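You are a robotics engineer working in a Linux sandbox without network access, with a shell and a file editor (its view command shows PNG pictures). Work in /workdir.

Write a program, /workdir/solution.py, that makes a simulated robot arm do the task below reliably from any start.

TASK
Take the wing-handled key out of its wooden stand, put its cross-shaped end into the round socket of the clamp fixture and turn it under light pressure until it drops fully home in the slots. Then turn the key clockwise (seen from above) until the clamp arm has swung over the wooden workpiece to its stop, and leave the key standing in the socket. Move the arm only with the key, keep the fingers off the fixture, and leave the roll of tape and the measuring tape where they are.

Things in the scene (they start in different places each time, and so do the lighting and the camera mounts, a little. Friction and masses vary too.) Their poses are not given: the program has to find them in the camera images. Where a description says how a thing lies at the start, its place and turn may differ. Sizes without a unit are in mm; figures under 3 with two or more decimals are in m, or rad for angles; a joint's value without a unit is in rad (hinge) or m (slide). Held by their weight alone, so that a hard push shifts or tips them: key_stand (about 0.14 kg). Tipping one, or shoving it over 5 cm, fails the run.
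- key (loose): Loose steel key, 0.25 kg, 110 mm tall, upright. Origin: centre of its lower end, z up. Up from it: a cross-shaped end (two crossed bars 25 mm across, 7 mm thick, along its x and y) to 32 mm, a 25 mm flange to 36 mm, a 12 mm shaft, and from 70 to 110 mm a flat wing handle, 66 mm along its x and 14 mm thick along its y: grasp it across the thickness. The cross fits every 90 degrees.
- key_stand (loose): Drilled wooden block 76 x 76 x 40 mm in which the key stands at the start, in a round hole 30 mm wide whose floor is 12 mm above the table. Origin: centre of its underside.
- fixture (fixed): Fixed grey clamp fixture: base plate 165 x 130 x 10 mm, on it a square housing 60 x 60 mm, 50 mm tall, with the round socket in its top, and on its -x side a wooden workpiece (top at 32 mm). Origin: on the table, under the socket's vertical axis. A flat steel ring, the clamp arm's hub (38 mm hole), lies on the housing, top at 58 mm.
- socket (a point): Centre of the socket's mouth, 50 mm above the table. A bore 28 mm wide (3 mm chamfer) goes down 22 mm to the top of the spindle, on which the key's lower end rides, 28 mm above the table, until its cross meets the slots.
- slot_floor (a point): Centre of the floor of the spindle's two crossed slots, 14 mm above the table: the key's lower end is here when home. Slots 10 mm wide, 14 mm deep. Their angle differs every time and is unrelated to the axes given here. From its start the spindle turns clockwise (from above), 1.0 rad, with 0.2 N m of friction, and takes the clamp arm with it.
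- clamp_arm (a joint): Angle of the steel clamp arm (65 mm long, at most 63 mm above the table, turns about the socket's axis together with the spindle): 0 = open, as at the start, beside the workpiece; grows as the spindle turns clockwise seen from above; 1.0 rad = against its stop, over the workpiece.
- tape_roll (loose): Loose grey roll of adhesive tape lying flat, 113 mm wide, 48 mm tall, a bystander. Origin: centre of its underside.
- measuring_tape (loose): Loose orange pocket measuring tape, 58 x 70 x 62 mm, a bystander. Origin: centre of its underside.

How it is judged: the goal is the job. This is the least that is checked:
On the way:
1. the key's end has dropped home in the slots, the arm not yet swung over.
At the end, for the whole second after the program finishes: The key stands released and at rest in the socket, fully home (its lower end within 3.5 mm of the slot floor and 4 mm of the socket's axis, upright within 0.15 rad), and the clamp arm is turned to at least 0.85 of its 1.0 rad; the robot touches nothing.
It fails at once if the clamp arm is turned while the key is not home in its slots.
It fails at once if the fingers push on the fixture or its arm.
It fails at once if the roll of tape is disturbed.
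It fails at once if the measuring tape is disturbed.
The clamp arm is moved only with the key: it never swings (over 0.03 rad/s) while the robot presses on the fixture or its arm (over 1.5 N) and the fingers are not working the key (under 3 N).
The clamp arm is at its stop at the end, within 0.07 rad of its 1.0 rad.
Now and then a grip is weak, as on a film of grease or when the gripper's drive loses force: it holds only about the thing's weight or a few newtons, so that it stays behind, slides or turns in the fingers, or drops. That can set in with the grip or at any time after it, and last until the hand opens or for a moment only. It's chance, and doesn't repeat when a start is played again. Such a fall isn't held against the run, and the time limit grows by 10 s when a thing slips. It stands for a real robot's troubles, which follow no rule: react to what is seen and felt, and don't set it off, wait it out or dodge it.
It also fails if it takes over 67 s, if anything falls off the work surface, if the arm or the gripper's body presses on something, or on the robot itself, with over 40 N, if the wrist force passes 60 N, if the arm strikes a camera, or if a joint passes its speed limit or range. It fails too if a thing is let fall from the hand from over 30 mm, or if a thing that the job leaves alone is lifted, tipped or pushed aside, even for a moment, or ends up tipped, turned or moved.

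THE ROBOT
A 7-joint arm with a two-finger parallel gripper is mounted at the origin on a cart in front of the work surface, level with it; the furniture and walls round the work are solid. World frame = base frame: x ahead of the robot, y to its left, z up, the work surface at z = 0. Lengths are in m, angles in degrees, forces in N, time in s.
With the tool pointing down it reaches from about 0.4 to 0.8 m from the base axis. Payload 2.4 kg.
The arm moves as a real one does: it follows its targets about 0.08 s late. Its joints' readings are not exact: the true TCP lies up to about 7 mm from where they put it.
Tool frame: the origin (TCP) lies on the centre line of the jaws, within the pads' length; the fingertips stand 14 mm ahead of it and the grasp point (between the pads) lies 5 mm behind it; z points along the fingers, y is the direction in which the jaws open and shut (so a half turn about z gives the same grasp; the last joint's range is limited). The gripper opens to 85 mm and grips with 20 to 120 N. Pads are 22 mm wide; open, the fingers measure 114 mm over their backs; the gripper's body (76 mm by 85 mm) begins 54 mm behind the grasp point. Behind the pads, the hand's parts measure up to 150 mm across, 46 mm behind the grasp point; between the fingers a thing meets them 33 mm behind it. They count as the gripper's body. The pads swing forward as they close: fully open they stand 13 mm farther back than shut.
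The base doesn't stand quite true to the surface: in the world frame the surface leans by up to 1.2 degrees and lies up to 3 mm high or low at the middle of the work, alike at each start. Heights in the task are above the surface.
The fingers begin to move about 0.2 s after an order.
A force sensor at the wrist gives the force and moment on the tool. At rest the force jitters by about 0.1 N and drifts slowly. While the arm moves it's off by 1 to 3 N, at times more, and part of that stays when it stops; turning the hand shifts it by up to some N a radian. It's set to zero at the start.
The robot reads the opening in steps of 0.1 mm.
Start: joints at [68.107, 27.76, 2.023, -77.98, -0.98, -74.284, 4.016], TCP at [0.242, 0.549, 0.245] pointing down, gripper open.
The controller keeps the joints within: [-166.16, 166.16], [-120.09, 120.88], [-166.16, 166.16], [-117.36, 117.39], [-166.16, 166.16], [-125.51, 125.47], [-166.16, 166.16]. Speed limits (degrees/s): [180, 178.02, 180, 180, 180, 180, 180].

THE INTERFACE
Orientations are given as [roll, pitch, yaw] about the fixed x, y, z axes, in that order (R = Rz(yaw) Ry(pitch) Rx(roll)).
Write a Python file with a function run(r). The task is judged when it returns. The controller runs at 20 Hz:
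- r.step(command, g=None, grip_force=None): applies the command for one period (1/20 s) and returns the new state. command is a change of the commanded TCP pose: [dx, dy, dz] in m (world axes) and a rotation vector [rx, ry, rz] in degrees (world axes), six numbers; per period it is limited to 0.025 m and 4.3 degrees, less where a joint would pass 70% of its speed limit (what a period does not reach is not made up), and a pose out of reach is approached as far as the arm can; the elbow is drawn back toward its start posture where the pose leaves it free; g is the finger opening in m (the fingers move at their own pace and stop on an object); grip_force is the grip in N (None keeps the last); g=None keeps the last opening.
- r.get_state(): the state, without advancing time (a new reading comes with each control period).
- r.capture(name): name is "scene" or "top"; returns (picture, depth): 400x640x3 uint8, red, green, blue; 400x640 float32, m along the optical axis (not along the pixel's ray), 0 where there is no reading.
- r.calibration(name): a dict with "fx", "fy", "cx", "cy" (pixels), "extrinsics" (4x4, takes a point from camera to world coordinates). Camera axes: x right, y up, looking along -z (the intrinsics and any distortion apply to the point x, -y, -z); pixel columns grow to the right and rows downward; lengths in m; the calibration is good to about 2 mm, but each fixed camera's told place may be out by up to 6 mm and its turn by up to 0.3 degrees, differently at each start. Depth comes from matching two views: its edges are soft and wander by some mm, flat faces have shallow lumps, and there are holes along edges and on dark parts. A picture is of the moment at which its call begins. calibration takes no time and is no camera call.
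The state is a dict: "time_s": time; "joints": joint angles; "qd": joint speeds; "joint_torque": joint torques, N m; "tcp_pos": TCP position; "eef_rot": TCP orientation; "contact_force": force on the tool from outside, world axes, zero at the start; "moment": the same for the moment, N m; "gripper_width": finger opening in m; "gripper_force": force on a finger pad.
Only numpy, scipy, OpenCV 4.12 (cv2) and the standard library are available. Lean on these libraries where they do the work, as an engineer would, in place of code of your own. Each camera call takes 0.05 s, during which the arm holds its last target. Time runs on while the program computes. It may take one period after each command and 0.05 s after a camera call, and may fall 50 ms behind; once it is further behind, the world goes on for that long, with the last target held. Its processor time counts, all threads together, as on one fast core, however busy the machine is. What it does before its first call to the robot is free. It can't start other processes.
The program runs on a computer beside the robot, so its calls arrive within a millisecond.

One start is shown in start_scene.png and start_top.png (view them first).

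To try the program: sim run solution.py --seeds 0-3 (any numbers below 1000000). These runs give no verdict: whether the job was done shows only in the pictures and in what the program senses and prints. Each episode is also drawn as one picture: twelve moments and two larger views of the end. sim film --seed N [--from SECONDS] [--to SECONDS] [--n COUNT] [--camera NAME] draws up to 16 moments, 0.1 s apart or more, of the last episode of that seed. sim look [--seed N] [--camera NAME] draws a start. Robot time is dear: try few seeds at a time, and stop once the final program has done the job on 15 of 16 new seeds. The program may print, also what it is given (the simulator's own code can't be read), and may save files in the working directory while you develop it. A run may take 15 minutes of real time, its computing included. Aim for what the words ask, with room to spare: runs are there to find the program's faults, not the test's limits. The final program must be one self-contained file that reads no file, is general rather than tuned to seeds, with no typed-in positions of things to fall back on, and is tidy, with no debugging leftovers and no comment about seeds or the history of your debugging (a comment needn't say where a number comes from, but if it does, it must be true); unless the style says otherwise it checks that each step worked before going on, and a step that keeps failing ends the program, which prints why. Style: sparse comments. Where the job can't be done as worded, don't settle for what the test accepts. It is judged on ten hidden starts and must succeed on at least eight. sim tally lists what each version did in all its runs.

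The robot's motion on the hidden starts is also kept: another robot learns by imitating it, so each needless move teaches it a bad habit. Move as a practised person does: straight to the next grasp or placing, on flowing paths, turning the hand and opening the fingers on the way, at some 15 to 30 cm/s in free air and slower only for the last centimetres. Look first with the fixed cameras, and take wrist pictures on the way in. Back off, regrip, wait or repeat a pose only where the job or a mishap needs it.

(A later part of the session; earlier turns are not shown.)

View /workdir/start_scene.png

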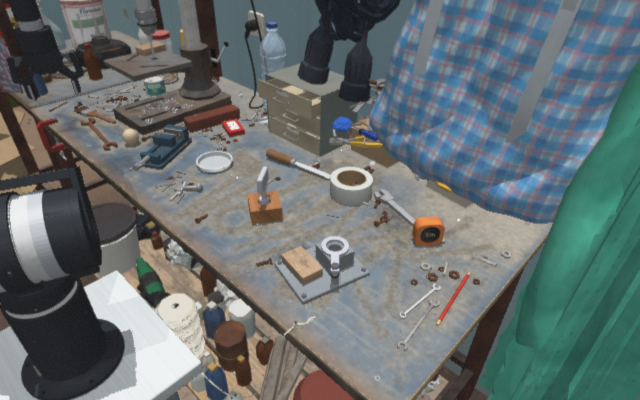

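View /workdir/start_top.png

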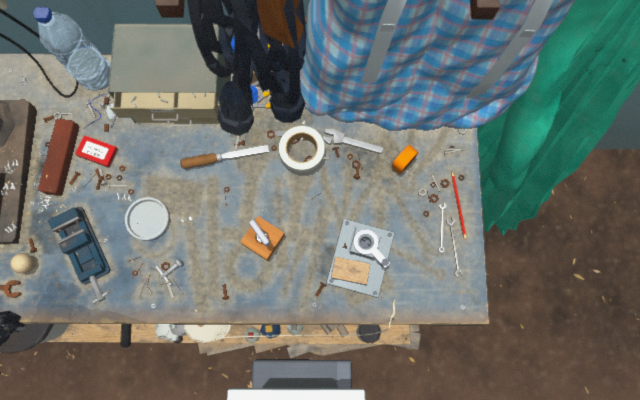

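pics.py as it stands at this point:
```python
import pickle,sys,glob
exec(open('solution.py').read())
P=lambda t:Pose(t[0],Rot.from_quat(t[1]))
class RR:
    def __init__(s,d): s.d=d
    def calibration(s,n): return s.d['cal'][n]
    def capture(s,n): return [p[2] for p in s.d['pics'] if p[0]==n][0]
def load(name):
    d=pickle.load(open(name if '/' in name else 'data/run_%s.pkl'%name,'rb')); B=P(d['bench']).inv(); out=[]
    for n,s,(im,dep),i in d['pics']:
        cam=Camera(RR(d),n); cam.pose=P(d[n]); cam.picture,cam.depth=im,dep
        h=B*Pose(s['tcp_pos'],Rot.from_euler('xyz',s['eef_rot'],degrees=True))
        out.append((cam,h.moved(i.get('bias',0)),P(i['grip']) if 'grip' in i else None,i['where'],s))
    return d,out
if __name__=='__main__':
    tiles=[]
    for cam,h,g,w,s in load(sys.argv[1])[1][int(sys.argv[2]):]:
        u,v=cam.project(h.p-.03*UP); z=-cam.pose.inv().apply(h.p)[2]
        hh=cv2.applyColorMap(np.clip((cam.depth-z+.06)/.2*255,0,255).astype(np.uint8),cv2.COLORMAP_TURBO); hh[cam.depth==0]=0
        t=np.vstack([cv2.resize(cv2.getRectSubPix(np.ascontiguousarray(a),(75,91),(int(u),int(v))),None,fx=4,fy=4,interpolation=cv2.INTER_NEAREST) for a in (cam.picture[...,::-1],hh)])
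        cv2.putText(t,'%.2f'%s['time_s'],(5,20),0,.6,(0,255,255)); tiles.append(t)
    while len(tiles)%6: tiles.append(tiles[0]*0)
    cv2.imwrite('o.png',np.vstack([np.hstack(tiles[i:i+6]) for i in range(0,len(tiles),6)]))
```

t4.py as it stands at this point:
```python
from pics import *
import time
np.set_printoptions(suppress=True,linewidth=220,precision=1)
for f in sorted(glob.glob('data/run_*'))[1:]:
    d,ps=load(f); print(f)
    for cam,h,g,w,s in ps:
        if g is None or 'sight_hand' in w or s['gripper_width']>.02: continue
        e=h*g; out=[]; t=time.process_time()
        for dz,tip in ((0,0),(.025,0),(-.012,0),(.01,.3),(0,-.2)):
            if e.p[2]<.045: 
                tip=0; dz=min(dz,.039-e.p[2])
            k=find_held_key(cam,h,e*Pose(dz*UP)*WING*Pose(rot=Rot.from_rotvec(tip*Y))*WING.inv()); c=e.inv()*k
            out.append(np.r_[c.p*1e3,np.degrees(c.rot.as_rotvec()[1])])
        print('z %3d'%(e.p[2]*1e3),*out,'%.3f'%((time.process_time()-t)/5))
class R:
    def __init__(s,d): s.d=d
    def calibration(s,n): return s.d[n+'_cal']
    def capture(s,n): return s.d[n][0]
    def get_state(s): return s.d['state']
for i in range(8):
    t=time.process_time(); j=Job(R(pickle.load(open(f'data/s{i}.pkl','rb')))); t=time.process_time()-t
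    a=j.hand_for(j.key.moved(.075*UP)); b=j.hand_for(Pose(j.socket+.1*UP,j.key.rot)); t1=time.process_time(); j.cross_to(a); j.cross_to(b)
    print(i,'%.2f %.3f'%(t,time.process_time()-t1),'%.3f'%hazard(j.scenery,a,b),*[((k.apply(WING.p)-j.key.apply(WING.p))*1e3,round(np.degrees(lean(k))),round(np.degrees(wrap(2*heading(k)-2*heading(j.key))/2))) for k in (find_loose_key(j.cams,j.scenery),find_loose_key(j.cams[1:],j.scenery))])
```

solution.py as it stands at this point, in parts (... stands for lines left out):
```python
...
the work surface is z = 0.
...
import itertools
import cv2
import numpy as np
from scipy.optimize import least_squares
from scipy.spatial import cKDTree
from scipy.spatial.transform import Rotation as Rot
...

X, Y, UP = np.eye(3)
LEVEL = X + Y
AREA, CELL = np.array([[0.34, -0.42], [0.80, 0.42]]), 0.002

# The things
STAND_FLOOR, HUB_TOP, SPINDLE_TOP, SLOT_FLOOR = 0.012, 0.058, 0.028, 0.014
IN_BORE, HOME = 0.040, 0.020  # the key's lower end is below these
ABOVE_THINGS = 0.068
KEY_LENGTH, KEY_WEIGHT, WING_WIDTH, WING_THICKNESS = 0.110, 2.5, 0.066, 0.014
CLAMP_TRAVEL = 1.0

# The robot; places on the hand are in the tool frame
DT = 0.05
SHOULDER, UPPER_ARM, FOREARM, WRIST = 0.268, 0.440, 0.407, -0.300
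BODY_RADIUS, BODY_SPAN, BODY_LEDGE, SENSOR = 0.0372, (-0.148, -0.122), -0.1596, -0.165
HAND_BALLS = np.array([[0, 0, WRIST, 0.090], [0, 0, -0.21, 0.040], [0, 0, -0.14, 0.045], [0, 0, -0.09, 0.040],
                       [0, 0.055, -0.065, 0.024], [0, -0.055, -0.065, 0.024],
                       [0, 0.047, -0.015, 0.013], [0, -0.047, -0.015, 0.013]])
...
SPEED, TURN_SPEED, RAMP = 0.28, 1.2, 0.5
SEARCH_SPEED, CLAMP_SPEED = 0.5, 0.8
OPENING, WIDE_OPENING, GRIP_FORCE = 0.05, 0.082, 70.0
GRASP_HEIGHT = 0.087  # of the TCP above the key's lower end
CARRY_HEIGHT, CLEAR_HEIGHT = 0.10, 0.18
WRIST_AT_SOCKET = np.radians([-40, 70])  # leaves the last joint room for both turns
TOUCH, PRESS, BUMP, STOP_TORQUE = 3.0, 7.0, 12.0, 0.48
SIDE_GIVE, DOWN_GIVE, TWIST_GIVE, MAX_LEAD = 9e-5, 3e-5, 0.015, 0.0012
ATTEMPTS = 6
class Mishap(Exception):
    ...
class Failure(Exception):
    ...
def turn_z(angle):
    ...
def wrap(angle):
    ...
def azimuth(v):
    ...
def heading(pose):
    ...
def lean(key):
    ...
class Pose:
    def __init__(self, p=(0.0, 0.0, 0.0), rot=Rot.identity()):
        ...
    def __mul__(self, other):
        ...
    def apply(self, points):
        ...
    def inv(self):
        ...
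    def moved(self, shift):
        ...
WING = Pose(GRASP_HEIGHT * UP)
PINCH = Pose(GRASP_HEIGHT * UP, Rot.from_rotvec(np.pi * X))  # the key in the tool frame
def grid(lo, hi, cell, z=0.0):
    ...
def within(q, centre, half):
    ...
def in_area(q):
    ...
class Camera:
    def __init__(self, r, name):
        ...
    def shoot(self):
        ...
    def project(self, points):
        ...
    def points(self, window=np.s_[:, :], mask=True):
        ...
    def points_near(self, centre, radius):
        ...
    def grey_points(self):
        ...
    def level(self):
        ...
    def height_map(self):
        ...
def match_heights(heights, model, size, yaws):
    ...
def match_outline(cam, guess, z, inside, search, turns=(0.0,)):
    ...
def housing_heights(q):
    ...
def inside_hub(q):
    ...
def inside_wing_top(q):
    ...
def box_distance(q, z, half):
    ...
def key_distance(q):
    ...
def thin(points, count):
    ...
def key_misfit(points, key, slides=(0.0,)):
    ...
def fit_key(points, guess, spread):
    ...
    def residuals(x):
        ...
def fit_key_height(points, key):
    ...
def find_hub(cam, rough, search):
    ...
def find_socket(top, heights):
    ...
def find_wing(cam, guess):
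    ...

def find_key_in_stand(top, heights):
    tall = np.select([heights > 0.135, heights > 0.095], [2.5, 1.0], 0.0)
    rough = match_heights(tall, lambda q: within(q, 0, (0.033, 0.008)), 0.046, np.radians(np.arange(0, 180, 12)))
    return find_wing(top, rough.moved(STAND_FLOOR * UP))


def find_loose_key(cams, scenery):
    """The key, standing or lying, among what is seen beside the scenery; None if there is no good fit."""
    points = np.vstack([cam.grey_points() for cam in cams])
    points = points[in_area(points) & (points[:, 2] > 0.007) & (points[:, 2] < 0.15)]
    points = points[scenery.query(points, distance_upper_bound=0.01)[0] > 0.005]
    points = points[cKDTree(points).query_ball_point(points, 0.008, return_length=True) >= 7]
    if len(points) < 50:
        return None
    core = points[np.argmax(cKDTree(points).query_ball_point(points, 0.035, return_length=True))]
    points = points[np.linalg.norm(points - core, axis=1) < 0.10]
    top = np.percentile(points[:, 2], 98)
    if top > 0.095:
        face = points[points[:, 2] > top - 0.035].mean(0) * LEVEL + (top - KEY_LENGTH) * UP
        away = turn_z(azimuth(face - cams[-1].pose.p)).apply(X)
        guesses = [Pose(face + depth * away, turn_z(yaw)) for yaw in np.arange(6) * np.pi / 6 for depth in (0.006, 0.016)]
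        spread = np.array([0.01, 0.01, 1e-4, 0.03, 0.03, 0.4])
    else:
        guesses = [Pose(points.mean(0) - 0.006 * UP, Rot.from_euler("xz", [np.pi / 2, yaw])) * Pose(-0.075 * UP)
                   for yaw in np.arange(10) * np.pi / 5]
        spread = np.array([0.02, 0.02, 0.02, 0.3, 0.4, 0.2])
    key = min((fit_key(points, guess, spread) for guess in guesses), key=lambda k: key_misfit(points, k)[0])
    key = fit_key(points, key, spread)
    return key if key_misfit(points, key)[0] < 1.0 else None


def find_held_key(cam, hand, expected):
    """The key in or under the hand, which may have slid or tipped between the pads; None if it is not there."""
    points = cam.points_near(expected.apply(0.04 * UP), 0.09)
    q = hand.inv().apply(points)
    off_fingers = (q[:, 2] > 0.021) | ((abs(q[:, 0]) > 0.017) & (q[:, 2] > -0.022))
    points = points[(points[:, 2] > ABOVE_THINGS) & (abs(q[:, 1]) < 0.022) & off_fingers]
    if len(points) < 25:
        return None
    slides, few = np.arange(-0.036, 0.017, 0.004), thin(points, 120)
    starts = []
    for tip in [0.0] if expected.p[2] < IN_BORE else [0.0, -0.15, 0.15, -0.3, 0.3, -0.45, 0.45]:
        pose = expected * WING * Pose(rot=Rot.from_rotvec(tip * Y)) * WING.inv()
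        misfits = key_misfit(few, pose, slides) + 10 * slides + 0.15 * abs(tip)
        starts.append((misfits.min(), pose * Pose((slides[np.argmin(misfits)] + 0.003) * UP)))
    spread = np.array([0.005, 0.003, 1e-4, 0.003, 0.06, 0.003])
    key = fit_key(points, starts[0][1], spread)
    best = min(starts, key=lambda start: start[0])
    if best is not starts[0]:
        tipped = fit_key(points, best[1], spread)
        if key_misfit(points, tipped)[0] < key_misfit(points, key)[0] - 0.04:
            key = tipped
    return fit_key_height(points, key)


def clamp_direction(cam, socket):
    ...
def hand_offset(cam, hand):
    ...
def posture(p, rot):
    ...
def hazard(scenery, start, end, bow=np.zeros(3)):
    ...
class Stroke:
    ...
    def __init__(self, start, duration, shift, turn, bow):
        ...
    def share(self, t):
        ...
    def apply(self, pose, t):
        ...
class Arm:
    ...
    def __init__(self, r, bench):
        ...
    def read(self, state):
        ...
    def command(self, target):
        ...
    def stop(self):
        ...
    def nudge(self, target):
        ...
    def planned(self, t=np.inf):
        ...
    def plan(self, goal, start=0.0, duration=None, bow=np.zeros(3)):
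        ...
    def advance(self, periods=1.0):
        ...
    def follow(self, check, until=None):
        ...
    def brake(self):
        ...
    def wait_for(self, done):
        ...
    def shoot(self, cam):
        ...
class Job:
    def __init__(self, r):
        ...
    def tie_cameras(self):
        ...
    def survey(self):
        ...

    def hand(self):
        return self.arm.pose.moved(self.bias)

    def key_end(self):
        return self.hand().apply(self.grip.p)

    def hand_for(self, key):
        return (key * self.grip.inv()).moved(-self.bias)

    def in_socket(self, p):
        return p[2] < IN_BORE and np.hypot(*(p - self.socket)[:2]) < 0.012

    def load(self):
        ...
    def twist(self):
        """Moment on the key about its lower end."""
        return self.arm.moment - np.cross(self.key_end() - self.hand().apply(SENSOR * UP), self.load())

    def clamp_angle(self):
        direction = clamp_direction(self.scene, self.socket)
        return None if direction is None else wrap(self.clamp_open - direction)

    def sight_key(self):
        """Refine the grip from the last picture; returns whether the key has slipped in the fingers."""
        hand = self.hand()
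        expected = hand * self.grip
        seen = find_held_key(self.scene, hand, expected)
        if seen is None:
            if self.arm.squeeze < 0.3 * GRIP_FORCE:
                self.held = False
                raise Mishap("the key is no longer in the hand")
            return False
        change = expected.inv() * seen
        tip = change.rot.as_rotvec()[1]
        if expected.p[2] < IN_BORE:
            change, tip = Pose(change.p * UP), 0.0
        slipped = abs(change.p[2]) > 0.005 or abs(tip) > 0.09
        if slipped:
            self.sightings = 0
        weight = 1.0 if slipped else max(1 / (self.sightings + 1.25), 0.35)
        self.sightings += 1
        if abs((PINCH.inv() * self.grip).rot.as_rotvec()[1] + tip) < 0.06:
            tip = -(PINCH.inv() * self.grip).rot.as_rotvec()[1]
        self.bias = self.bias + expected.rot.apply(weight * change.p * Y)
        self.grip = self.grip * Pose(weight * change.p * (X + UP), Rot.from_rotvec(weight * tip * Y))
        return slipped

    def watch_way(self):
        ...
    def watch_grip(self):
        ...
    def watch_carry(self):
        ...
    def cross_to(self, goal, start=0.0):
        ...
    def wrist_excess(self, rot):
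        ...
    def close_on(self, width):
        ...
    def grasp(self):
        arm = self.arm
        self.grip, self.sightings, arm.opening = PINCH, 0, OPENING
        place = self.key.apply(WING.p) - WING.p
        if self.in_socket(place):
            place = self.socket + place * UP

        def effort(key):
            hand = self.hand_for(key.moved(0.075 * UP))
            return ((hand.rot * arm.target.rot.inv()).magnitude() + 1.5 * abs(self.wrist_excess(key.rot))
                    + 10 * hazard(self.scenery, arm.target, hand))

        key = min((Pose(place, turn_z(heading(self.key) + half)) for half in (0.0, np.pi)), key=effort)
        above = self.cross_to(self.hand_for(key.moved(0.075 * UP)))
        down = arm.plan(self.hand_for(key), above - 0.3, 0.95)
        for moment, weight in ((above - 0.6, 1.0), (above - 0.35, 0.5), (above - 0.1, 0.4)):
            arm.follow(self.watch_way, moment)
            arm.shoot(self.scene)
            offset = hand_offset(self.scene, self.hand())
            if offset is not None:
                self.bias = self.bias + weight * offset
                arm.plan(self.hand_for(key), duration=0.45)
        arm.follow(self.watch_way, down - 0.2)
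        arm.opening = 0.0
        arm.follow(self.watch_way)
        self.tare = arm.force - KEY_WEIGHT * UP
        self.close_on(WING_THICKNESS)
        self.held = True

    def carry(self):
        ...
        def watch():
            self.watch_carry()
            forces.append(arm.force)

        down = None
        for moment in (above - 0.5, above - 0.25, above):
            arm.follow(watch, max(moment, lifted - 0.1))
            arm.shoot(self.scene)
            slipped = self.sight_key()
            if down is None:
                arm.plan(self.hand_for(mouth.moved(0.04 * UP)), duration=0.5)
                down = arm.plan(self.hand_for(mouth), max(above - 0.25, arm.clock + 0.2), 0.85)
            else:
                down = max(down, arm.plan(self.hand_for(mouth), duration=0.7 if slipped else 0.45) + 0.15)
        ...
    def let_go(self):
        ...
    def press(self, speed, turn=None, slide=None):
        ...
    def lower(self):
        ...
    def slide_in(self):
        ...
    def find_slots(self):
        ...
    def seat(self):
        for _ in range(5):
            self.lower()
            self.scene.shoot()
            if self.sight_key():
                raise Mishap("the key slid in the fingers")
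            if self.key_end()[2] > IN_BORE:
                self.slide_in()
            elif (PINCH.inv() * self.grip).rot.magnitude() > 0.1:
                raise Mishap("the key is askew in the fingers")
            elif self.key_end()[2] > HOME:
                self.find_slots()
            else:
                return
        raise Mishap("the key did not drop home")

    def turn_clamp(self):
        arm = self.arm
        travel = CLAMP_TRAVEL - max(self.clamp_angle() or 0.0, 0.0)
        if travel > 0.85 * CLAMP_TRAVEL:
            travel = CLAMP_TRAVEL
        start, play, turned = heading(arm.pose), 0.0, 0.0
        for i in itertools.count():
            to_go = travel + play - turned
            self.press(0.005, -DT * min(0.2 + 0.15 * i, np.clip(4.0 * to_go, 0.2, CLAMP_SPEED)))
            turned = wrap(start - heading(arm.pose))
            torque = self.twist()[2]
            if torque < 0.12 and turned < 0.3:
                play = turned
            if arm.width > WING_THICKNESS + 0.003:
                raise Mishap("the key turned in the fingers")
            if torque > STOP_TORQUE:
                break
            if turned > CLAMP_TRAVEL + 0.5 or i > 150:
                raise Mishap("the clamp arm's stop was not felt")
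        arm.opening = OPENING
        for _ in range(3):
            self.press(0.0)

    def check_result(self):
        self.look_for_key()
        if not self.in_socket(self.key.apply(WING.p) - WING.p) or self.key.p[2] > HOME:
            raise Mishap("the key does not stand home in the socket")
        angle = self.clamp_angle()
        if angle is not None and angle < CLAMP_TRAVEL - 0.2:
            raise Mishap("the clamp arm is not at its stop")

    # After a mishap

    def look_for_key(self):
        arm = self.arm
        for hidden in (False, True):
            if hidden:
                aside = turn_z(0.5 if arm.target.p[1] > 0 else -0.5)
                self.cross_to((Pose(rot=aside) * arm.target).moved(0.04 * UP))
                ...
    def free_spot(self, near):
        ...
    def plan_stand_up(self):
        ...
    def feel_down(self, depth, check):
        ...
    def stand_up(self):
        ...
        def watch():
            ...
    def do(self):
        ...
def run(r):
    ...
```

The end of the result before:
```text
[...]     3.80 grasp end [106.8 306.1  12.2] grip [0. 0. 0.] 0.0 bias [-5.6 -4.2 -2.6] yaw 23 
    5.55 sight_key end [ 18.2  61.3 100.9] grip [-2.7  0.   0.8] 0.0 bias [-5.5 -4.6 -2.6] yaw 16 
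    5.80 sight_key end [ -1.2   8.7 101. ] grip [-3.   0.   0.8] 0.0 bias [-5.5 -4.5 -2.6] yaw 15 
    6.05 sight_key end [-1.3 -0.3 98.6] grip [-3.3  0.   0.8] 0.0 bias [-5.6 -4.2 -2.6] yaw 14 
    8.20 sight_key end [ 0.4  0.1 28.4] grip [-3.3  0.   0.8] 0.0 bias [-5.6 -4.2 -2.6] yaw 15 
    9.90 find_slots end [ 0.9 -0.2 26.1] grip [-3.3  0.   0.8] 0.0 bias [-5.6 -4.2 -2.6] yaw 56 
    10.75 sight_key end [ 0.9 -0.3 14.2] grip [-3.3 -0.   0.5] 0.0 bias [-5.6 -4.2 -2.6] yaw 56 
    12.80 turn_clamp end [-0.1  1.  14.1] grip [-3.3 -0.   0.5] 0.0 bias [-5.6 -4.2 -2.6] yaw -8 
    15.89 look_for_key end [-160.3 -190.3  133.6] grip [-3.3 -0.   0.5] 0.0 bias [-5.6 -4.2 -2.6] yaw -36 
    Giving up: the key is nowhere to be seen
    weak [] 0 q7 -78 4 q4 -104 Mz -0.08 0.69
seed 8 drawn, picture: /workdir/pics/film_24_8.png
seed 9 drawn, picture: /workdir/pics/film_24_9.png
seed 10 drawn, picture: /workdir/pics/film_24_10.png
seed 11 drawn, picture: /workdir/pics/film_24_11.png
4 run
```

```bash
cd /workdir; cat > t6.py <<'E'
from pics import *
import pics
np.set_printoptions(suppress=True,linewidth=220,precision=1)
class R(RR):
    def get_state(s): return s.d['pics'][0][1]
src=open('solution.py').read()
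fn=src[src.index('def find_loose_key'):src.index('def find_held_key')].replace("    return key if","    print(len(points),points.min(0)*1e3,points.max(0)*1e3,key_misfit(points,key)*100); DBG[:]=[points,key]\n    return key if")
DBG=[]; exec(fn)
tiles=[]
for f in sys.argv[1:]:
    d,ps=load(f); j=Job(R(d)); print(f,j.socket*1e3)
    L=[p for p in ps if 'look_for_key' in p[3]]
    for a,b in zip(L[::2],L[1::2]):
        k=find_loose_key([a[0],b[0]],j.scenery); pts,k=DBG
        print('  ',(k.p-j.socket)*1e3,np.degrees(lean(k)),np.degrees(heading(k)))
        col=[]
        for cam in (a[0],b[0]):
            o=np.round(cam.project(k.apply(.06*UP))).astype(int)-45
            im=cv2.resize(cam.picture[o[1]:o[1]+90,o[0]:o[0]+90,::-1],None,fx=4,fy=4,interpolation=cv2.INTER_CUBIC)
            pr=lambda P:np.round((cam.project(P)-o+.5)*4).astype(np.int32)
            for u in pr(pts): cv2.circle(im,tuple(map(int,u)),0,(0,255,0))
            for y in (-.007,.007): cv2.polylines(im,[pr(k.apply(np.array([[-.033,y,.07],[.033,y,.07],[.033,y,.11],[-.033,y,.11]])))],True,(0,0,255))
            cv2.polylines(im,[pr(k.apply(np.array([[0,0,0],[0,0,.07]])))],False,(0,0,255))
            col.append(im)
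        tiles.append(np.vstack(col))
while len(tiles)%5: tiles.append(tiles[0]*0)
cv2.imwrite('o.png',np.vstack([np.hstack(tiles[i:i+5]) for i in range(0,len(tiles),5)]))
E
python3 t6.py data/run_*
```

View /workdir/o.png

```text
data/run_2165858436.pkl [484.5 -70.5   0. ]
381 [ 411.5 -123.3    7.6] [514.5 -59.7 126.4] [337.6]
   [  0.9 -24.1  15. ] 15.56946612507578 172.11466592865443
460 [ 411.  -121.2    7.5] [511.2 -53.2 129.9] [319.2]
   [ -3.5 -20.4  17.7] 8.94166219585413 24.087832911964938
data/run_2165860203.pkl [504.  161.5   0. ]
575 [434.2 124.4   8.5] [526.8 194.3 127. ] [226.9]
   [-29.7 -11.3  15.9] 13.327969781184088 169.35336262138205
658 [434.4 132.7  12.3] [534.1 191.7 127.9] [202.2]
   [-31.5 -10.   17.7] 13.777295232706264 168.73949756864553
data/run_2165860235.pkl [ 448.5 -220.     0. ]
678 [ 378.6 -248.4    8.6] [ 476.  -186.1  124.4] [197.1]
   [-24.1 -15.5  13.6] 6.581394382337372 172.19730758372154
892 [ 376.9 -252.6    9.2] [ 475.8 -183.7  129.5] [219.9]
   [-30.8  -6.8  17.4] 11.394589659453597 170.45498409799333
data/run_2165862982.pkl [565.5 170.5   0. ]
448 [492.9 126.    7. ] [594.7 180.8 126.2] [291.7]
   [ -1.3 -22.1  14.8] 3.9425807650578664 70.8869259132501
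492 [492. 125.   7.] [592.9 194.5 129. ] [284.3]
   [ -5.1 -23.5  16.1] 5.476331278009044 71.18100221059484
```

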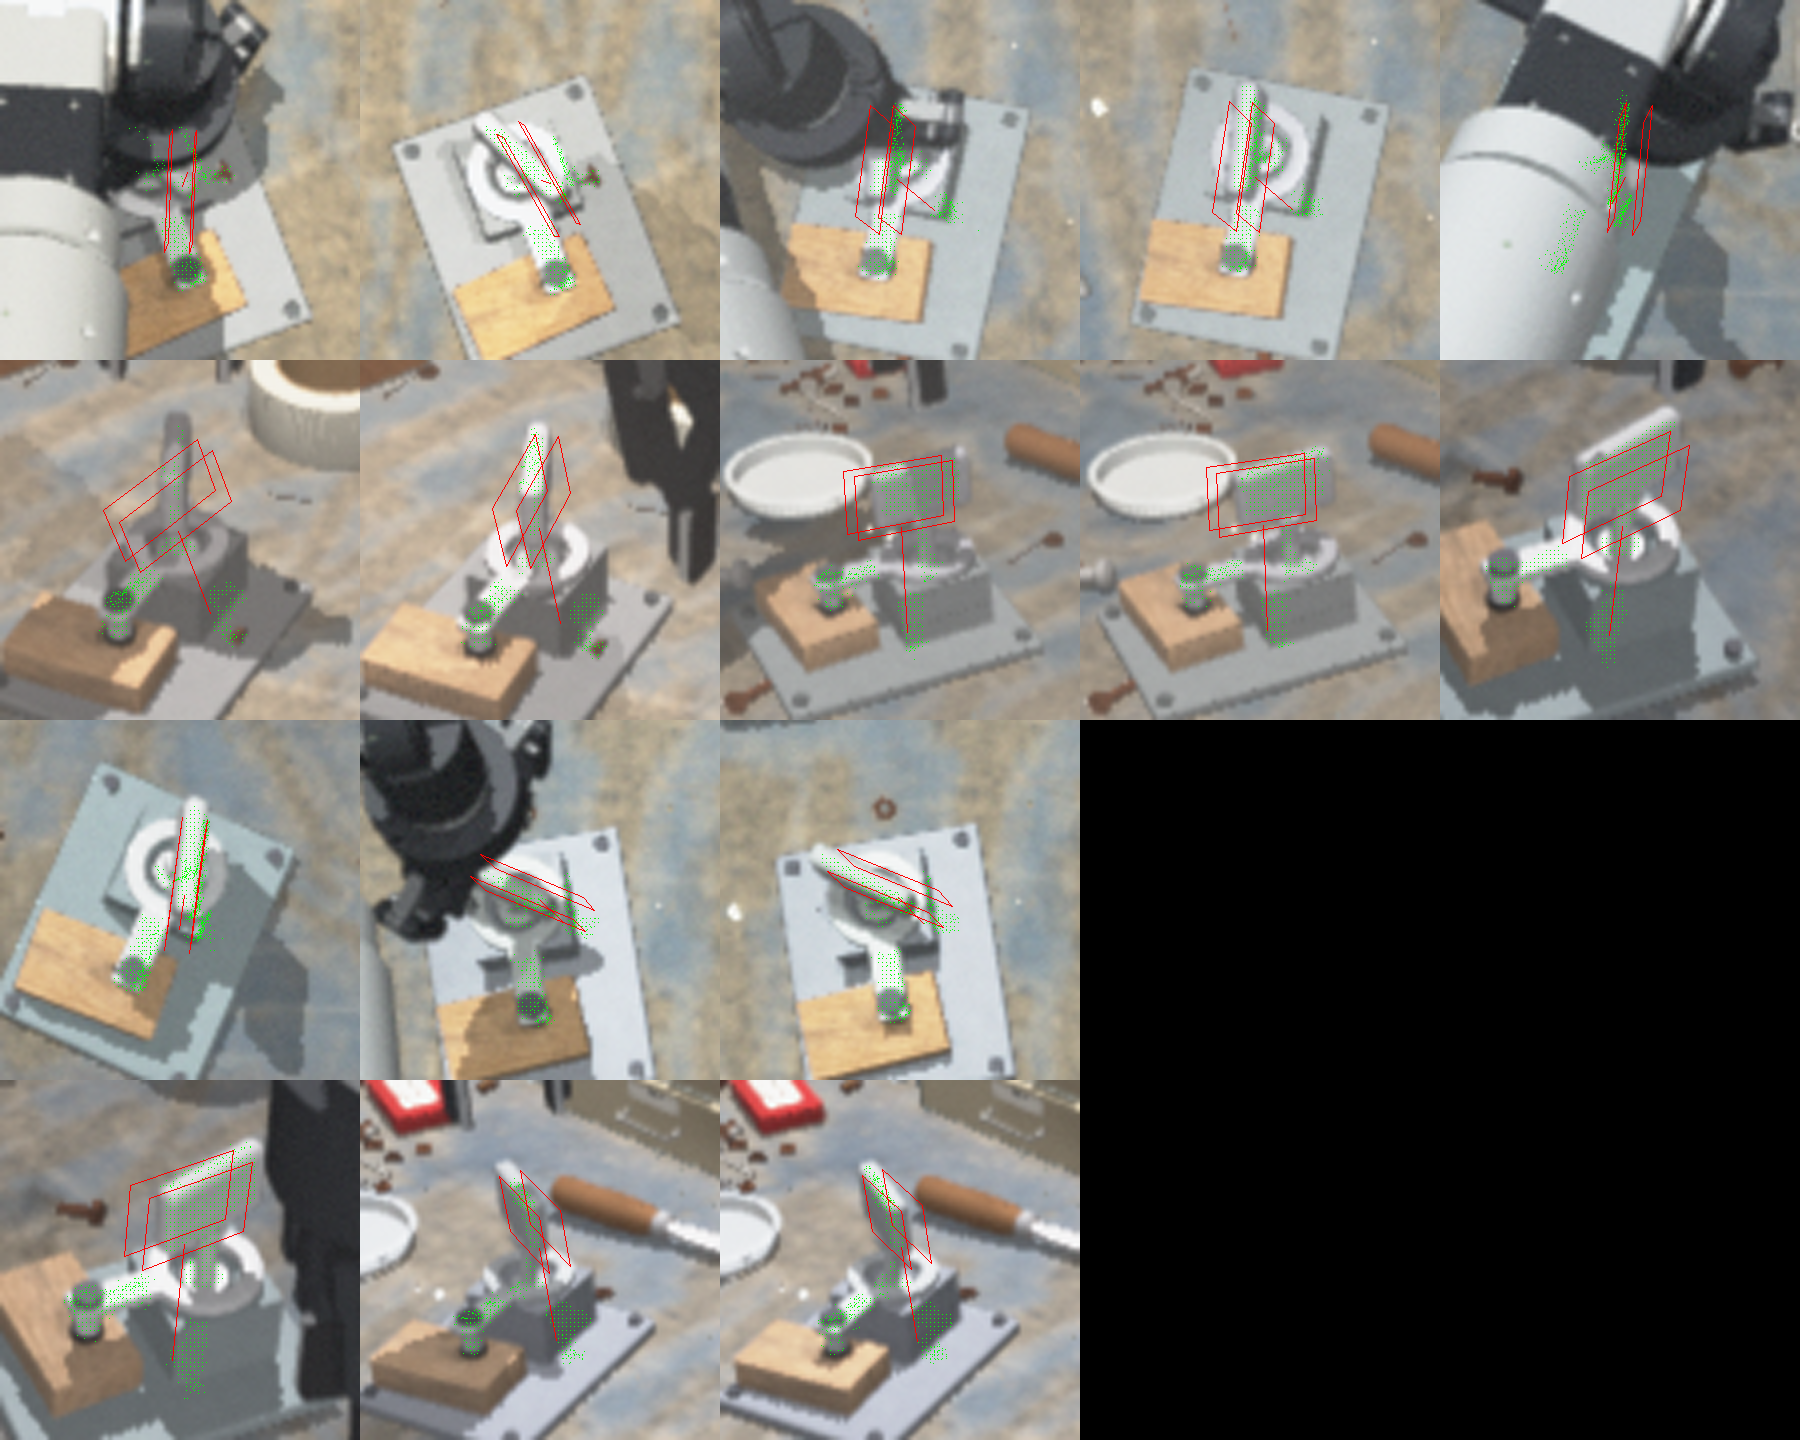

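```bash
cd /workdir; python3 - <<'E'
s=open('solution.py').read()
a=s.index("    if len(points) < 50:\n        return None\n    core"); b=s.index("        face = points[points")
s=s[:a]+'''    standing = np.sum(points[:, 2] > 0.09) >= 25
    if standing:
        points = points[points[:, 2] > ABOVE_THINGS]
    if len(points) < 40:
        return None
    core = points[np.argmax(cKDTree(points).query_ball_point(points, 0.035, return_length=True))]
    points = points[np.linalg.norm(points - core, axis=1) < 0.10]
    if standing:
        top = np.percentile(points[:, 2], 94)
'''+s[b:]
s=s.replace('''            place = self.socket + place * UP
''','''            place = self.socket + (SLOT_FLOOR if place[2] < HOME else SPINDLE_TOP) * UP
''')
s=s.replace('''            offset = hand_offset(self.scene, self.hand())
            if offset is not None:
                self.bias = self.bias + weight * offset
                arm.plan(self.hand_for(key), duration=0.45)
''','''            self.sight_hand(weight)
            arm.plan(self.hand_for(key), duration=0.45)
''')
s=s.replace('''    def sight_key(self):''','''    def sight_hand(self, weight):
        offset = hand_offset(self.scene, self.hand())
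        if offset is not None:
            self.bias = self.bias + weight * offset

    def sight_key(self):''')
s=s.replace('''            slipped = self.sight_key()
            if down is None:
''','''            if down is None:
                self.sight_hand(0.7)
            slipped = self.sight_key()
            if down is None:
''')
s=s.replace('''        if abs((PINCH.inv() * self.grip).rot.as_rotvec()[1] + tip) < 0.06:
            tip = -(PINCH.inv() * self.grip).rot.as_rotvec()[1]
''','''        if abs(self.skew() + tip) < 0.07:
            tip = -self.skew()
''')
s=s.replace("elif (PINCH.inv() * self.grip).rot.magnitude() > 0.1:","elif abs(self.skew()) > 0.1:")
s=s.replace('''    def hand_for(self''','''    def skew(self):
        return (PINCH.inv() * self.grip).rot.as_rotvec()[1]

    def hand_for(self''')
s=s.replace("IN_BORE, HOME = 0.040, 0.020","IN_BORE, HOME = 0.040, 0.0205")
open('solution.py','w').write(s)
E
python3 t6.py data/run_* | grep -v data;  OMP_NUM_THREADS=1 OPENBLAS_NUM_THREADS=1 python3 t4.py | sed 's/array//g' | tail -8
```

```text
50 [458.8 -95.2  94.5] [498.2 -59.7 126.4] [23.8]
   [ 0.4  5.7 14.2] 2.1632958196727206 -134.2111322689545
142 [422.5 -95.6  68.7] [501.7 -53.2 129.9] [66.8]
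   [-3.9  7.  16.7] 2.228822846007901 45.989804639997274
253 [473.6 149.2  69.9] [526.8 170.8 127. ] [48.1]
   [ 2.   4.4 13.1] 2.303914819762502 -8.501422187578099
347 [441.8 149.9  68. ] [534.1 183.1 127.9] [52.2]
   [ 2.8 -3.2 14.8] 3.1695264827035543 173.00506331976928
352 [ 414.3 -232.1   68.2] [ 476.  -216.9  124.4] [17.9]
   [-1.   0.4 12.5] 1.383993851656093 173.313598619716
430 [ 414.5 -231.2   68. ] [ 475.8 -211.6  129.5] [33.9]
   [-1.1 -0.4 15. ] 1.467250792898359 -6.79805236412974
121 [548.5 137.7  70.2] [568.8 180.8 126.2] [49.8]
   [ 3.8 -0.9 14.9] 1.111822157180974 66.3457987154945
156 [547.7 137.5  69.4] [575.4 194.5 129. ] [49.1]
   [-1.   1.1 15.8] 1.9228576052722395 66.44072126908979
0 0.46 0.035 0.108 (([-6.1,  6.1, -0.4]), 1, -8) (([-6. ,  6.1, -3.7]), 2, -8)
1 0.47 0.006 0.000 (([-3.4, -7.3,  1.7]), 4, 11) (([-2.2,  1.4,  1.5]), 1, 5)
2 0.43 0.009 0.000 (([ 3.6, -4. ,  1. ]), 3, 0) (([-0.1,  3.1, -1. ]), 3, 0)
3 0.47 0.016 0.000 (([2.7, 2. , 2.4]), 1, 1) (([ 2.3,  1.8, -0.9]), 1, 3)
4 0.43 0.015 0.000 (([4. , 2.4, 0.9]), 2, 4) (([ 6. , -0.3,  0.7]), 1, 0)
5 0.42 0.016 0.000 (([ 0.4,  3.2, -0.4]), 1, 0) (([ 0.1,  3.6, -1.7]), 1, 0)
6 0.45 0.008 0.000 (([2.1, 2.8, 0.2]), 2, 1) (([ 2. ,  2.7, -1.5]), 1, 0)
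7 0.40 0.011 0.000 (([-10.6,  -1.5,   1.3]), 4, -10) (([2.3, 2.8, 0.6]), 1, -3)
```

```bash
cd /workdir; python3 - <<'E'
s=open('solution.py').read()
a=s.index("    standing = np.sum"); b=s.index("def find_held_key")
s=s[:a]+'''    standing = np.sum(points[:, 2] > 0.09) >= 15
    if standing:
        points = points[points[:, 2] > ABOVE_THINGS]
    if len(points) < 25:
        return None
    core = points[np.argmax(cKDTree(points).query_ball_point(points, 0.035, return_length=True))]
    points = points[np.linalg.norm(points - core, axis=1) < 0.10]
    view = core - cams[-1].pose.p
    view /= np.linalg.norm(view)
    if standing:
        top = np.percentile(points[:, 2], 94)
        face = points[points[:, 2] > top - 0.035].mean(0)
        guesses = [Pose((face + depth * view) * LEVEL + (top - KEY_LENGTH) * UP, turn_z(yaw))
                   for yaw in np.arange(6) * np.pi / 6 for depth in (0.007, 0.018)]
        spread = np.array([0.006, 0.01, 1e-4, 0.02, 0.02, 0.4])
    else:
        guesses = [Pose(points.mean(0) - 0.006 * UP, Rot.from_euler("xz", [np.pi / 2, yaw])) * Pose(-0.075 * UP)
                   for yaw in np.arange(10) * np.pi / 5]
        spread = np.array([0.02, 0.02, 0.02, 0.3, 0.4, 0.2])

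    def misfit(key):
        hidden = key_distance(key.inv().apply(points - 0.006 * view)) < 0
        return key_misfit(points, key)[0] + hidden.mean()

    key = fit_key(points, min((fit_key(points, guess, spread) for guess in guesses), key=misfit), spread)
    return key if misfit(key) < 1.3 else None


'''+s[b:]
s=s.replace("return_length=True) >= 7]","return_length=True) >= 6]")
open('solution.py','w').write(s)
E
sed -i 's/key_misfit(points,key)\*100/misfit(key)*100/' t6.py; python3 t6.py data/run_* | grep -v data;  OMP_NUM_THREADS=1 OPENBLAS_NUM_THREADS=1 python3 t4.py | sed 's/array//g' | tail -8
```

```text
56 [458.8 -95.2  91.9] [501.1 -59.7 126.4] 54.33541183240385
   [-2.4 -3.7 14.1] 1.389146915562379 23.2132582498318
143 [422.5 -95.6  68.7] [501.7 -53.  129.9] 90.56346719423622
   [-2.6  7.7 16.8] 2.8651964595512163 50.045405479459305
253 [473.6 149.2  69.9] [526.8 170.8 127. ] 48.86822379614983
   [ 2.   3.8 13. ] 1.7505084341540291 -8.546449257296677
347 [441.8 149.9  68. ] [534.1 183.1 127.9] 54.652260124923046
   [ 3.8 -1.8 14.7] 2.161115575896641 -6.897273267700537
352 [ 414.3 -232.1   68.2] [ 476.  -216.9  124.4] 17.886609265664173
   [-0.6  0.2 12.5] 1.072358221501829 -6.6691979743216745
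431 [ 414.5 -231.2   68. ] [ 475.8 -210.6  129.5] 38.25784432940063
   [-0.6 -0.6 15. ] 0.6838931225629682 173.14028299166418
124 [548.5 137.7  70.2] [568.8 181.1 126.2] 62.270194102768585
   [ 3.4 -1.  14.8] 0.7311153352210114 66.03623612810055
161 [547.7 137.5  69.4] [575.4 194.5 129. ] 65.43823654741783
   [ 1.5  1.2 15.7] 0.8763254581269115 65.82349516271009
0 0.40 0.035 0.108 (([-6.8,  6.3, -0.4]), 0, -6) (([-6.2,  6.2, -3.7]), 1, -8)
1 0.44 0.007 0.000 (([ 3.3, -2.5,  1.7]), 1, -3) (([-3.8,  2.1,  1.5]), 0, -2)
2 0.40 0.008 0.000 (([0.1, 3.8, 1. ]), 2, -1) (([-0. ,  3.1, -1. ]), 2, 0)
3 0.42 0.012 0.000 (([2.7, 1.9, 2.4]), 1, 2) (([ 2.3,  1.8, -0.9]), 1, 3)
4 0.41 0.014 0.000 (([3.9, 2.5, 0.9]), 1, 4) (([6.4, 0.1, 0.7]), 2, -12)
5 0.40 0.015 0.000 (([ 0.1,  3.9, -0.3]), 1, 0) (([ 0.2,  3.6, -1.7]), 1, 0)
6 0.41 0.008 0.000 (([2.2, 2.8, 0.3]), 1, 1) (([ 2.1,  2.6, -1.5]), 1, 0)
7 0.41 0.010 0.000 (([1.9, 5.3, 1.4]), 2, 4) (([2.3, 2.8, 0.6]), 1, -3)
```

```bash
cd /workdir; mv data/run_* old/; cat > hA.py <<'E'
_i=Job.__init__
def _init(self,r):
    _i(self,r); rng=np.random.default_rng(int(abs(self.socket[1])*1e4)); a=rng.uniform(0,6.28); m=rng.choice([.004,.006,.009])
    e=m*np.array([np.cos(a),np.sin(a),0]); print('socket error',e*1e3); self.socket=self.socket+e
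Job.__init__=_init
E
python3 mkdev.py hA.py; sim run dev.py --seeds 12-14
```

```text
seed 12: ran (16.77 s, 0.33 s of it while the program computed)
  peaks (forces smoothed over 0.04 s; joint_speed as a share of its limit): {'wrist_N': 16.62, 'joint_speed': 0.22}
  printed:
    log 2167938823
    socket error [-0.8 -3.9  0. ]
    3.28 grasp end [-24.3 396.3  12.1] grip [0. 0. 0.] 0.0 bias [ 2.2 -3.3 -1.7] yaw 54 
    5.28 sight_key end [ -8.8  68.4 101. ] grip [-0.2  0.   0.8] 0.0 bias [-0.6 -3.3 -1.8] yaw 29 
    5.53 sight_key end [ -6.1   9.5 101.4] grip [-1.1  0.   1.2] 0.0 bias [-0.5 -3.4 -1.8] yaw 25 
    5.78 sight_key end [-1.7 -0.5 98.6] grip [-1.3 -0.   1.2] 0.0 bias [-0.5 -3.5 -1.8] yaw 24 
    6.88 sight_key end [ 0.   0.  50.4] grip [-1.9 -0.   0.9] 0.0 bias [-0.6 -3.3 -1.8] yaw 24 
    8.18 slide_in end [ 1.1  4.4 42.6] grip [-1.9 -0.   0.9] 0.0 bias [-0.6 -3.3 -1.8] yaw 24 
    9.08 sight_key end [ 1.3  4.3 28.5] grip [-1.9 -0.   0.9] 0.0 bias [-0.6 -3.3 -1.8] yaw 24 
    11.38 find_slots end [ 1.1  4.2 26.3] grip [-1.9 -0.   0.9] 0.0 bias [-0.6 -3.3 -1.8] yaw 83 
    12.28 sight_key end [ 1.   4.5 14.7] grip [-1.9 -0.   0.9] 0.0 bias [-0.6 -3.3 -1.8] yaw 83 
    14.28 turn_clamp end [ 0.4  4.8 14.5] grip [-1.9 -0.   0.9] 0.0 bias [-0.6 -3.3 -1.8] yaw 21 
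    15.47 look_for_key end [ 0.8  4.8 95.1] grip [-1.9 -0.   0.9] 0.0 bias [-0.6 -3.3 -1.8] yaw 22 key [ 5.2  4.2 16.1] lean 3 head 21 clamp 0.9892930694064805
    The key stands home in the socket and the clamp arm is at its stop.
    weak [] 0 q7 -93 4 q4 -95 Mz -0.05 0.86
seed 13: ran (17.09 s, 0.39 s of it while the program computed)
  peaks (forces smoothed over 0.04 s; joint_speed as a share of its limit): {'wrist_N': 16.21, 'joint_speed': 0.23}
  printed:
    log 2167939569
    socket error [3.8 1.1 0. ]
    4.22 grasp end [  48.4 -216.2   12.4] grip [0. 0. 0.] 0.0 bias [ 0.1 -3.6  0.2] yaw -19 
    5.62 sight_key end [ 16.5 -60.6  97.4] grip [ 1.9  0.  -3.2] 0.0 bias [ 1.3 -2.6  0.2] yaw -20 
    5.87 sight_key end [ 4.4 -8.5 97. ] grip [ 2.4  0.  -3.2] 0.0 bias [ 1.2 -2.9  0.2] yaw -19 
    6.12 sight_key end [ 1.1 -0.  97.8] grip [ 2.1  0.  -3.9] 0.0 bias [ 1.3 -2.8  0.2] yaw -19 
    7.27 sight_key end [ 0.3  0.6 49.2] grip [ 1.6 -0.  -4.5] 0.0 bias [ 1.2 -3.   0.2] yaw -19 
    8.27 slide_in end [-3.4 -0.4 42.4] grip [ 1.6 -0.  -4.5] 0.0 bias [ 1.2 -3.   0.2] yaw -19 
    9.27 sight_key end [-3.1 -0.4 27.5] grip [ 1.6 -0.  -4.5] 0.0 bias [ 1.2 -3.   0.2] yaw -19 
    11.57 find_slots end [-3.9  0.4 25.2] grip [ 1.6 -0.  -4.5] 0.0 bias [ 1.2 -3.   0.2] yaw 39 
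    12.47 sight_key end [-4.5  0.2 14. ] grip [ 1.6  0.  -4.2] 0.0 bias [ 1.2 -3.   0.2] yaw 39 
    14.57 turn_clamp end [-3.9 -0.4 13.8] grip [ 1.6  0.  -4.2] 0.0 bias [ 1.2 -3.   0.2] yaw -26 
    15.79 look_for_key end [-3.7 -0.4 90.1] grip [ 1.6  0.  -4.2] 0.0 bias [ 1.2 -3.   0.2] yaw -25 key [-3.8  1.8 11.4] lean 1 head 156 clamp 0.8649749343500659
    The key stands home in the socket and the clamp arm is at its stop.
    weak [(5.22, 27)] 1 q7 -15 45 q4 -101 Mz -0.06 0.73
seed 14: ran (17.76 s, 0.31 s of it while the program computed)
  peaks (forces smoothed over 0.04 s; joint_speed as a share of its limit): {'wrist_N': 14.37, 'joint_speed': 0.38}
  printed:
    log 2167937461
    socket error [-3.5 -1.9  0. ]
    4.76 grasp end [-159.3 -369.2   12.4] grip [0. 0. 0.] 0.0 bias [-3.6  1.7  2. ] yaw 102 
    6.81 sight_key end [-41.  -55.1 103.4] grip [ 1.7 -0.   1.6] 0.0 bias [-0.5 -0.2  1.8] yaw 58 
    7.06 sight_key end [ -2.4  -8.4 102.1] grip [ 1.8 -0.   1.2] 0.0 bias [-0.3 -0.3  1.8] yaw 52 
    7.31 sight_key end [ 0.9  0.5 98.3] grip [ 2.4 -0.   1.2] 0.0 bias [-0.5 -0.1  1.8] yaw 50 
    8.41 sight_key end [ 0.6 -0.1 50.9] grip [ 1.9 -0.   1.5] 0.0 bias [-0.3 -0.3  1.8] yaw 50 
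    9.81 slide_in end [ 4.6  2.3 43. ] grip [ 1.9 -0.   1.5] 0.0 bias [-0.3 -0.3  1.8] yaw 50 
    10.71 sight_key end [ 4.8  2.3 28.3] grip [ 1.9 -0.   0.8] 0.0 bias [-0.3 -0.3  1.8] yaw 50 
    12.41 find_slots end [ 4.8  2.1 26. ] grip [ 1.9 -0.   0.8] 0.0 bias [-0.3 -0.3  1.8] yaw 92 
    13.31 sight_key end [ 4.4  2.4 14.8] grip [ 1.9 -0.   1.2] 0.0 bias [-0.3 -0.3  1.8] yaw 92 
    15.31 turn_clamp end [ 5.8  2.3 14.6] grip [ 1.9 -0.   1.2] 0.0 bias [-0.3 -0.3  1.8] yaw 28 
    16.46 look_for_key end [ 5.9  2.4 95.8] grip [ 1.9 -0.   1.2] 0.0 bias [-0.3 -0.3  1.8] yaw 29 key [ 8.1  7.8 16.1] lean 3 head 35 clamp 0.9299799052360864
    The key stands home in the socket and the clamp arm is at its stop.
    weak [] 0 q7 -136 4 q4 -114 Mz -0.03 0.72
seed 12 drawn, picture: /workdir/pics/film_27_12.png
seed 13 drawn, picture: /workdir/pics/film_27_13.png
seed 14 drawn, picture: /workdir/pics/film_27_14.png
3 run
```

```bash
cd /workdir; mv data/run_* old/; python3 - <<'E'
s=open('solution.py').read()
s=s.replace("np.hypot(*(p - self.socket)[:2]) < 0.012","np.hypot(*(p - self.socket)[:2]) < 0.02")
s=s.replace("angle < CLAMP_TRAVEL - 0.2","angle < CLAMP_TRAVEL - 0.3")
s=s.replace("            if torque > STOP_TORQUE:\n","            if torque > (STOP_TORQUE if to_go < 0.25 else 1.6 * STOP_TORQUE):\n")
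open('solution.py','w').write(s)
E
cat > hB.py <<'E'
_st={'n':0,'done':0}
def HOOK(s,i,c,g,f):
    j=s.job
    if 'carry' in i['where'] and _st['done']==0:
        if 'd0' not in _st: _st['d0']=np.hypot(*(j.key_end()-j.socket)[:2]); _st['fr']=FR[int(abs(j.socket[1])*1e4)%len(FR)]
        if np.hypot(*(j.key_end()-j.socket)[:2])<_st['fr']*_st['d0']: _st['done']=1; print('drop at',_st['fr'],_st['d0'])
    if _st['done']==1:
        _st['n']+=1
        if _st['n']>3: _st['done']=2
        return c,0.016,f
    return c,g,f
FR=[.97,.9,.8]
E
python3 mkdev.py hB.py; sim run dev.py --seeds 8-10
```

```text
seed 8: ran (6.92 s, 0.42 s of it while the program computed)
  peaks (forces smoothed over 0.04 s; joint_speed as a share of its limit): {'wrist_N': 3.59, 'joint_speed': 0.23}
  printed:
    log 2168767864
    3.48 grasp end [120.9 302.1  12. ] grip [0. 0. 0.] 0.0 bias [ 2.7 -5.9  0.4] yaw 83 
    drop at 0.97 0.32543895961994346
    Mishap: the key slipped out of the fingers
    5.48 look_for_key end [ 49.8 124.7 100.3] grip [0. 0. 0.] 0.0 bias [ 2.7 -5.9  0.4] yaw 53 key [ 64.3 198.   20.7] lean 79 head 66 clamp 0.066624934011557
    5.62 stand_up end [ 49.8 124.7 100.3] grip [0. 0. 0.] 0.0 bias [ 2.7 -5.9  0.4] yaw 53 
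    Giving up: the key lies where the hand cannot stand it up
    weak [(4.53, 0), (4.58, 0), (4.63, 0), (4.68, 0), (4.73, 0), (4.78, 0)] 10 q7 -59 4 q4 -93 Mz -0.02 0.06
seed 9: ran (29.89 s, 0.99 s of it while the program computed)
  peaks (forces smoothed over 0.04 s; joint_speed as a share of its limit): {'wrist_N': 9.2, 'joint_speed': 0.56}
  printed:
    log 2168770004
    4.96 grasp end [  90.  -420.3   12.4] grip [0. 0. 0.] 0.0 bias [-0.3 -2.9  1.3] yaw -49 
    drop at 0.9 0.42981313337370963
    Mishap: the key slipped out of the fingers
    7.12 look_for_key end [   1.8 -189.   101. ] grip [0. 0. 0.] 0.0 bias [-0.3 -2.9  1.3] yaw -49 key [  21.5 -236.5   14.4] lean 95 head -174 clamp 0.05295974403782555
    15.38 stand_up end [  15.  -236.8  170.7] grip [0. 0. 0.] 0.0 bias [-0.3 -2.9  1.3] yaw -90 
    15.62 look_for_key end [  15.  -236.8  170.7] grip [0. 0. 0.] 0.0 bias [-0.3 -2.9  1.3] yaw -90 key [  20.6 -268.8    0.3] lean 1 head 1 clamp 0.03708905854839184
    18.62 grasp end [  19.4 -267.7    1.1] grip [0. 0. 0.] 0.0 bias [ 0.7 -2.2  0.8] yaw 1 
    20.23 sight_key end [  2.9 -65.6 101. ] grip [-1.7  0.   0.8] 0.0 bias [ 1.6 -3.5  0.6] yaw 1 
    20.48 sight_key end [  0.7 -10.4 100.2] grip [-0.1 -0.  -0.1] 0.0 bias [ 1.6 -3.7  0.6] yaw 1 
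    20.73 sight_key end [ 1.8  0.4 97.2] grip [ 0.5  0.  -0.4] 0.0 bias [ 1.6 -3.7  0.6] yaw 1 
    22.93 sight_key end [ 0.4  0.2 27.5] grip [ 0.5  0.  -0.8] 0.0 bias [ 1.6 -3.7  0.6] yaw 1 
    24.43 find_slots end [-0.1  0.2 25. ] grip [ 0.5  0.  -0.8] 0.0 bias [ 1.6 -3.7  0.6] yaw 37 
    25.32 sight_key end [-0.2  0.1 13.9] grip [ 0.5  0.  -0.4] 0.0 bias [ 1.6 -3.7  0.6] yaw 37 
    27.32 turn_clamp end [-0.7 -1.6 13.8] grip [ 0.5  0.  -0.4] 0.0 bias [ 1.6 -3.7  0.6] yaw -27 
    28.53 look_for_key end [-1.2 -1.6 93.9] grip [ 0.5  0.  -0.4] 0.0 bias [ 1.6 -3.7  0.6] yaw -26 key [ 1.  -2.7 12.8] lean 2 head -25 clamp 0.8634514732571521
    The key stands home in the socket and the clamp arm is at its stop.
    weak [(6.16, 0), (6.21, 0), (6.26, 0), (6.31, 0), (6.36, 0), (6.41, 0)] 16 q7 -13 125 q4 -100 Mz -0.23 0.74
seed 10: ran (29.99 s, 0.89 s of it while the program computed)
  peaks (forces smoothed over 0.04 s; joint_speed as a share of its limit): {'wrist_N': 12.46, 'joint_speed': 0.64}
  printed:
    log 2168768272
    4.56 grasp end [  87.3 -318.9   12. ] grip [0. 0. 0.] 0.0 bias [-0.6 -4.   1.8] yaw 116 
    drop at 0.9 0.3306571915086779
    Mishap: the key slipped out of the fingers
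    6.78 look_for_key end [ 26.1 -93.6 101. ] grip [0. 0. 0.] 0.0 bias [-0.6 -4.   1.8] yaw 75 key [  26.8 -186.5   14. ] lean 94 head -151 clamp -0.07717801713659478
    15.29 stand_up end [  16.5 -147.7  166.5] grip [0. 0. 0.] 0.0 bias [-0.6 -4.   1.8] yaw 90 
    15.54 look_for_key end [  16.5 -147.7  166.5] grip [0. 0. 0.] 0.0 bias [-0.6 -4.   1.8] yaw 90 key [  16.  -175.1    1.1] lean 2 head 2 clamp -0.06751859182594
    18.54 grasp end [  15.4 -176.6    1.3] grip [0. 0. 0.] 0.0 bias [-0.2 -3.   1.6] yaw 2 
    19.79 sight_key end [  3.2 -71.7  99. ] grip [-4.5  0.  -0.7] 0.0 bias [ 1.5 -3.3  1.3] yaw 2 
    20.04 sight_key end [ -1.2 -13.  100.3] grip [-4.   0.  -0.3] 0.0 bias [ 1.5 -3.2  1.3] yaw 2 
    20.29 sight_key end [ 0.2  0.5 98.3] grip [-3.9  0.  -0.6] 0.0 bias [ 1.5 -3.3  1.3] yaw 2 
    22.64 sight_key end [ 0.   0.8 27.6] grip [-3.9  0.  -0.6] 0.0 bias [ 1.5 -3.3  1.3] yaw 2 
    24.64 find_slots end [-0.8  1.1 25.1] grip [-3.9  0.  -0.6] 0.0 bias [ 1.5 -3.3  1.3] yaw 52 
    25.49 sight_key end [-1.   1.  14.4] grip [-3.9  0.   0.1] 0.0 bias [ 1.5 -3.3  1.3] yaw 52 
    27.49 turn_clamp end [-1.   1.6 14.2] grip [-3.9  0.   0.1] 0.0 bias [ 1.5 -3.3  1.3] yaw -13 
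    28.69 look_for_key end [-1.   1.7 94.3] grip [-3.9  0.   0.1] 0.0 bias [ 1.5 -3.3  1.3] yaw -12 key [ 1.6  0.9 14.9] lean 2 head -11 clamp 0.89285416452452
    The key stands home in the socket and the clamp arm is at its stop.
    weak [(5.76, 0), (5.81, 0), (5.86, 0), (5.91, 0), (5.96, 0), (6.01, 0)] 16 q7 -138 31 q4 -117 Mz -0.12 0.84
seed 8 drawn, picture: /workdir/pics/film_30_8.png
seed 9 drawn, picture: /workdir/pics/film_30_9.png
seed 10 drawn, picture: /workdir/pics/film_30_10.png
3 run
```

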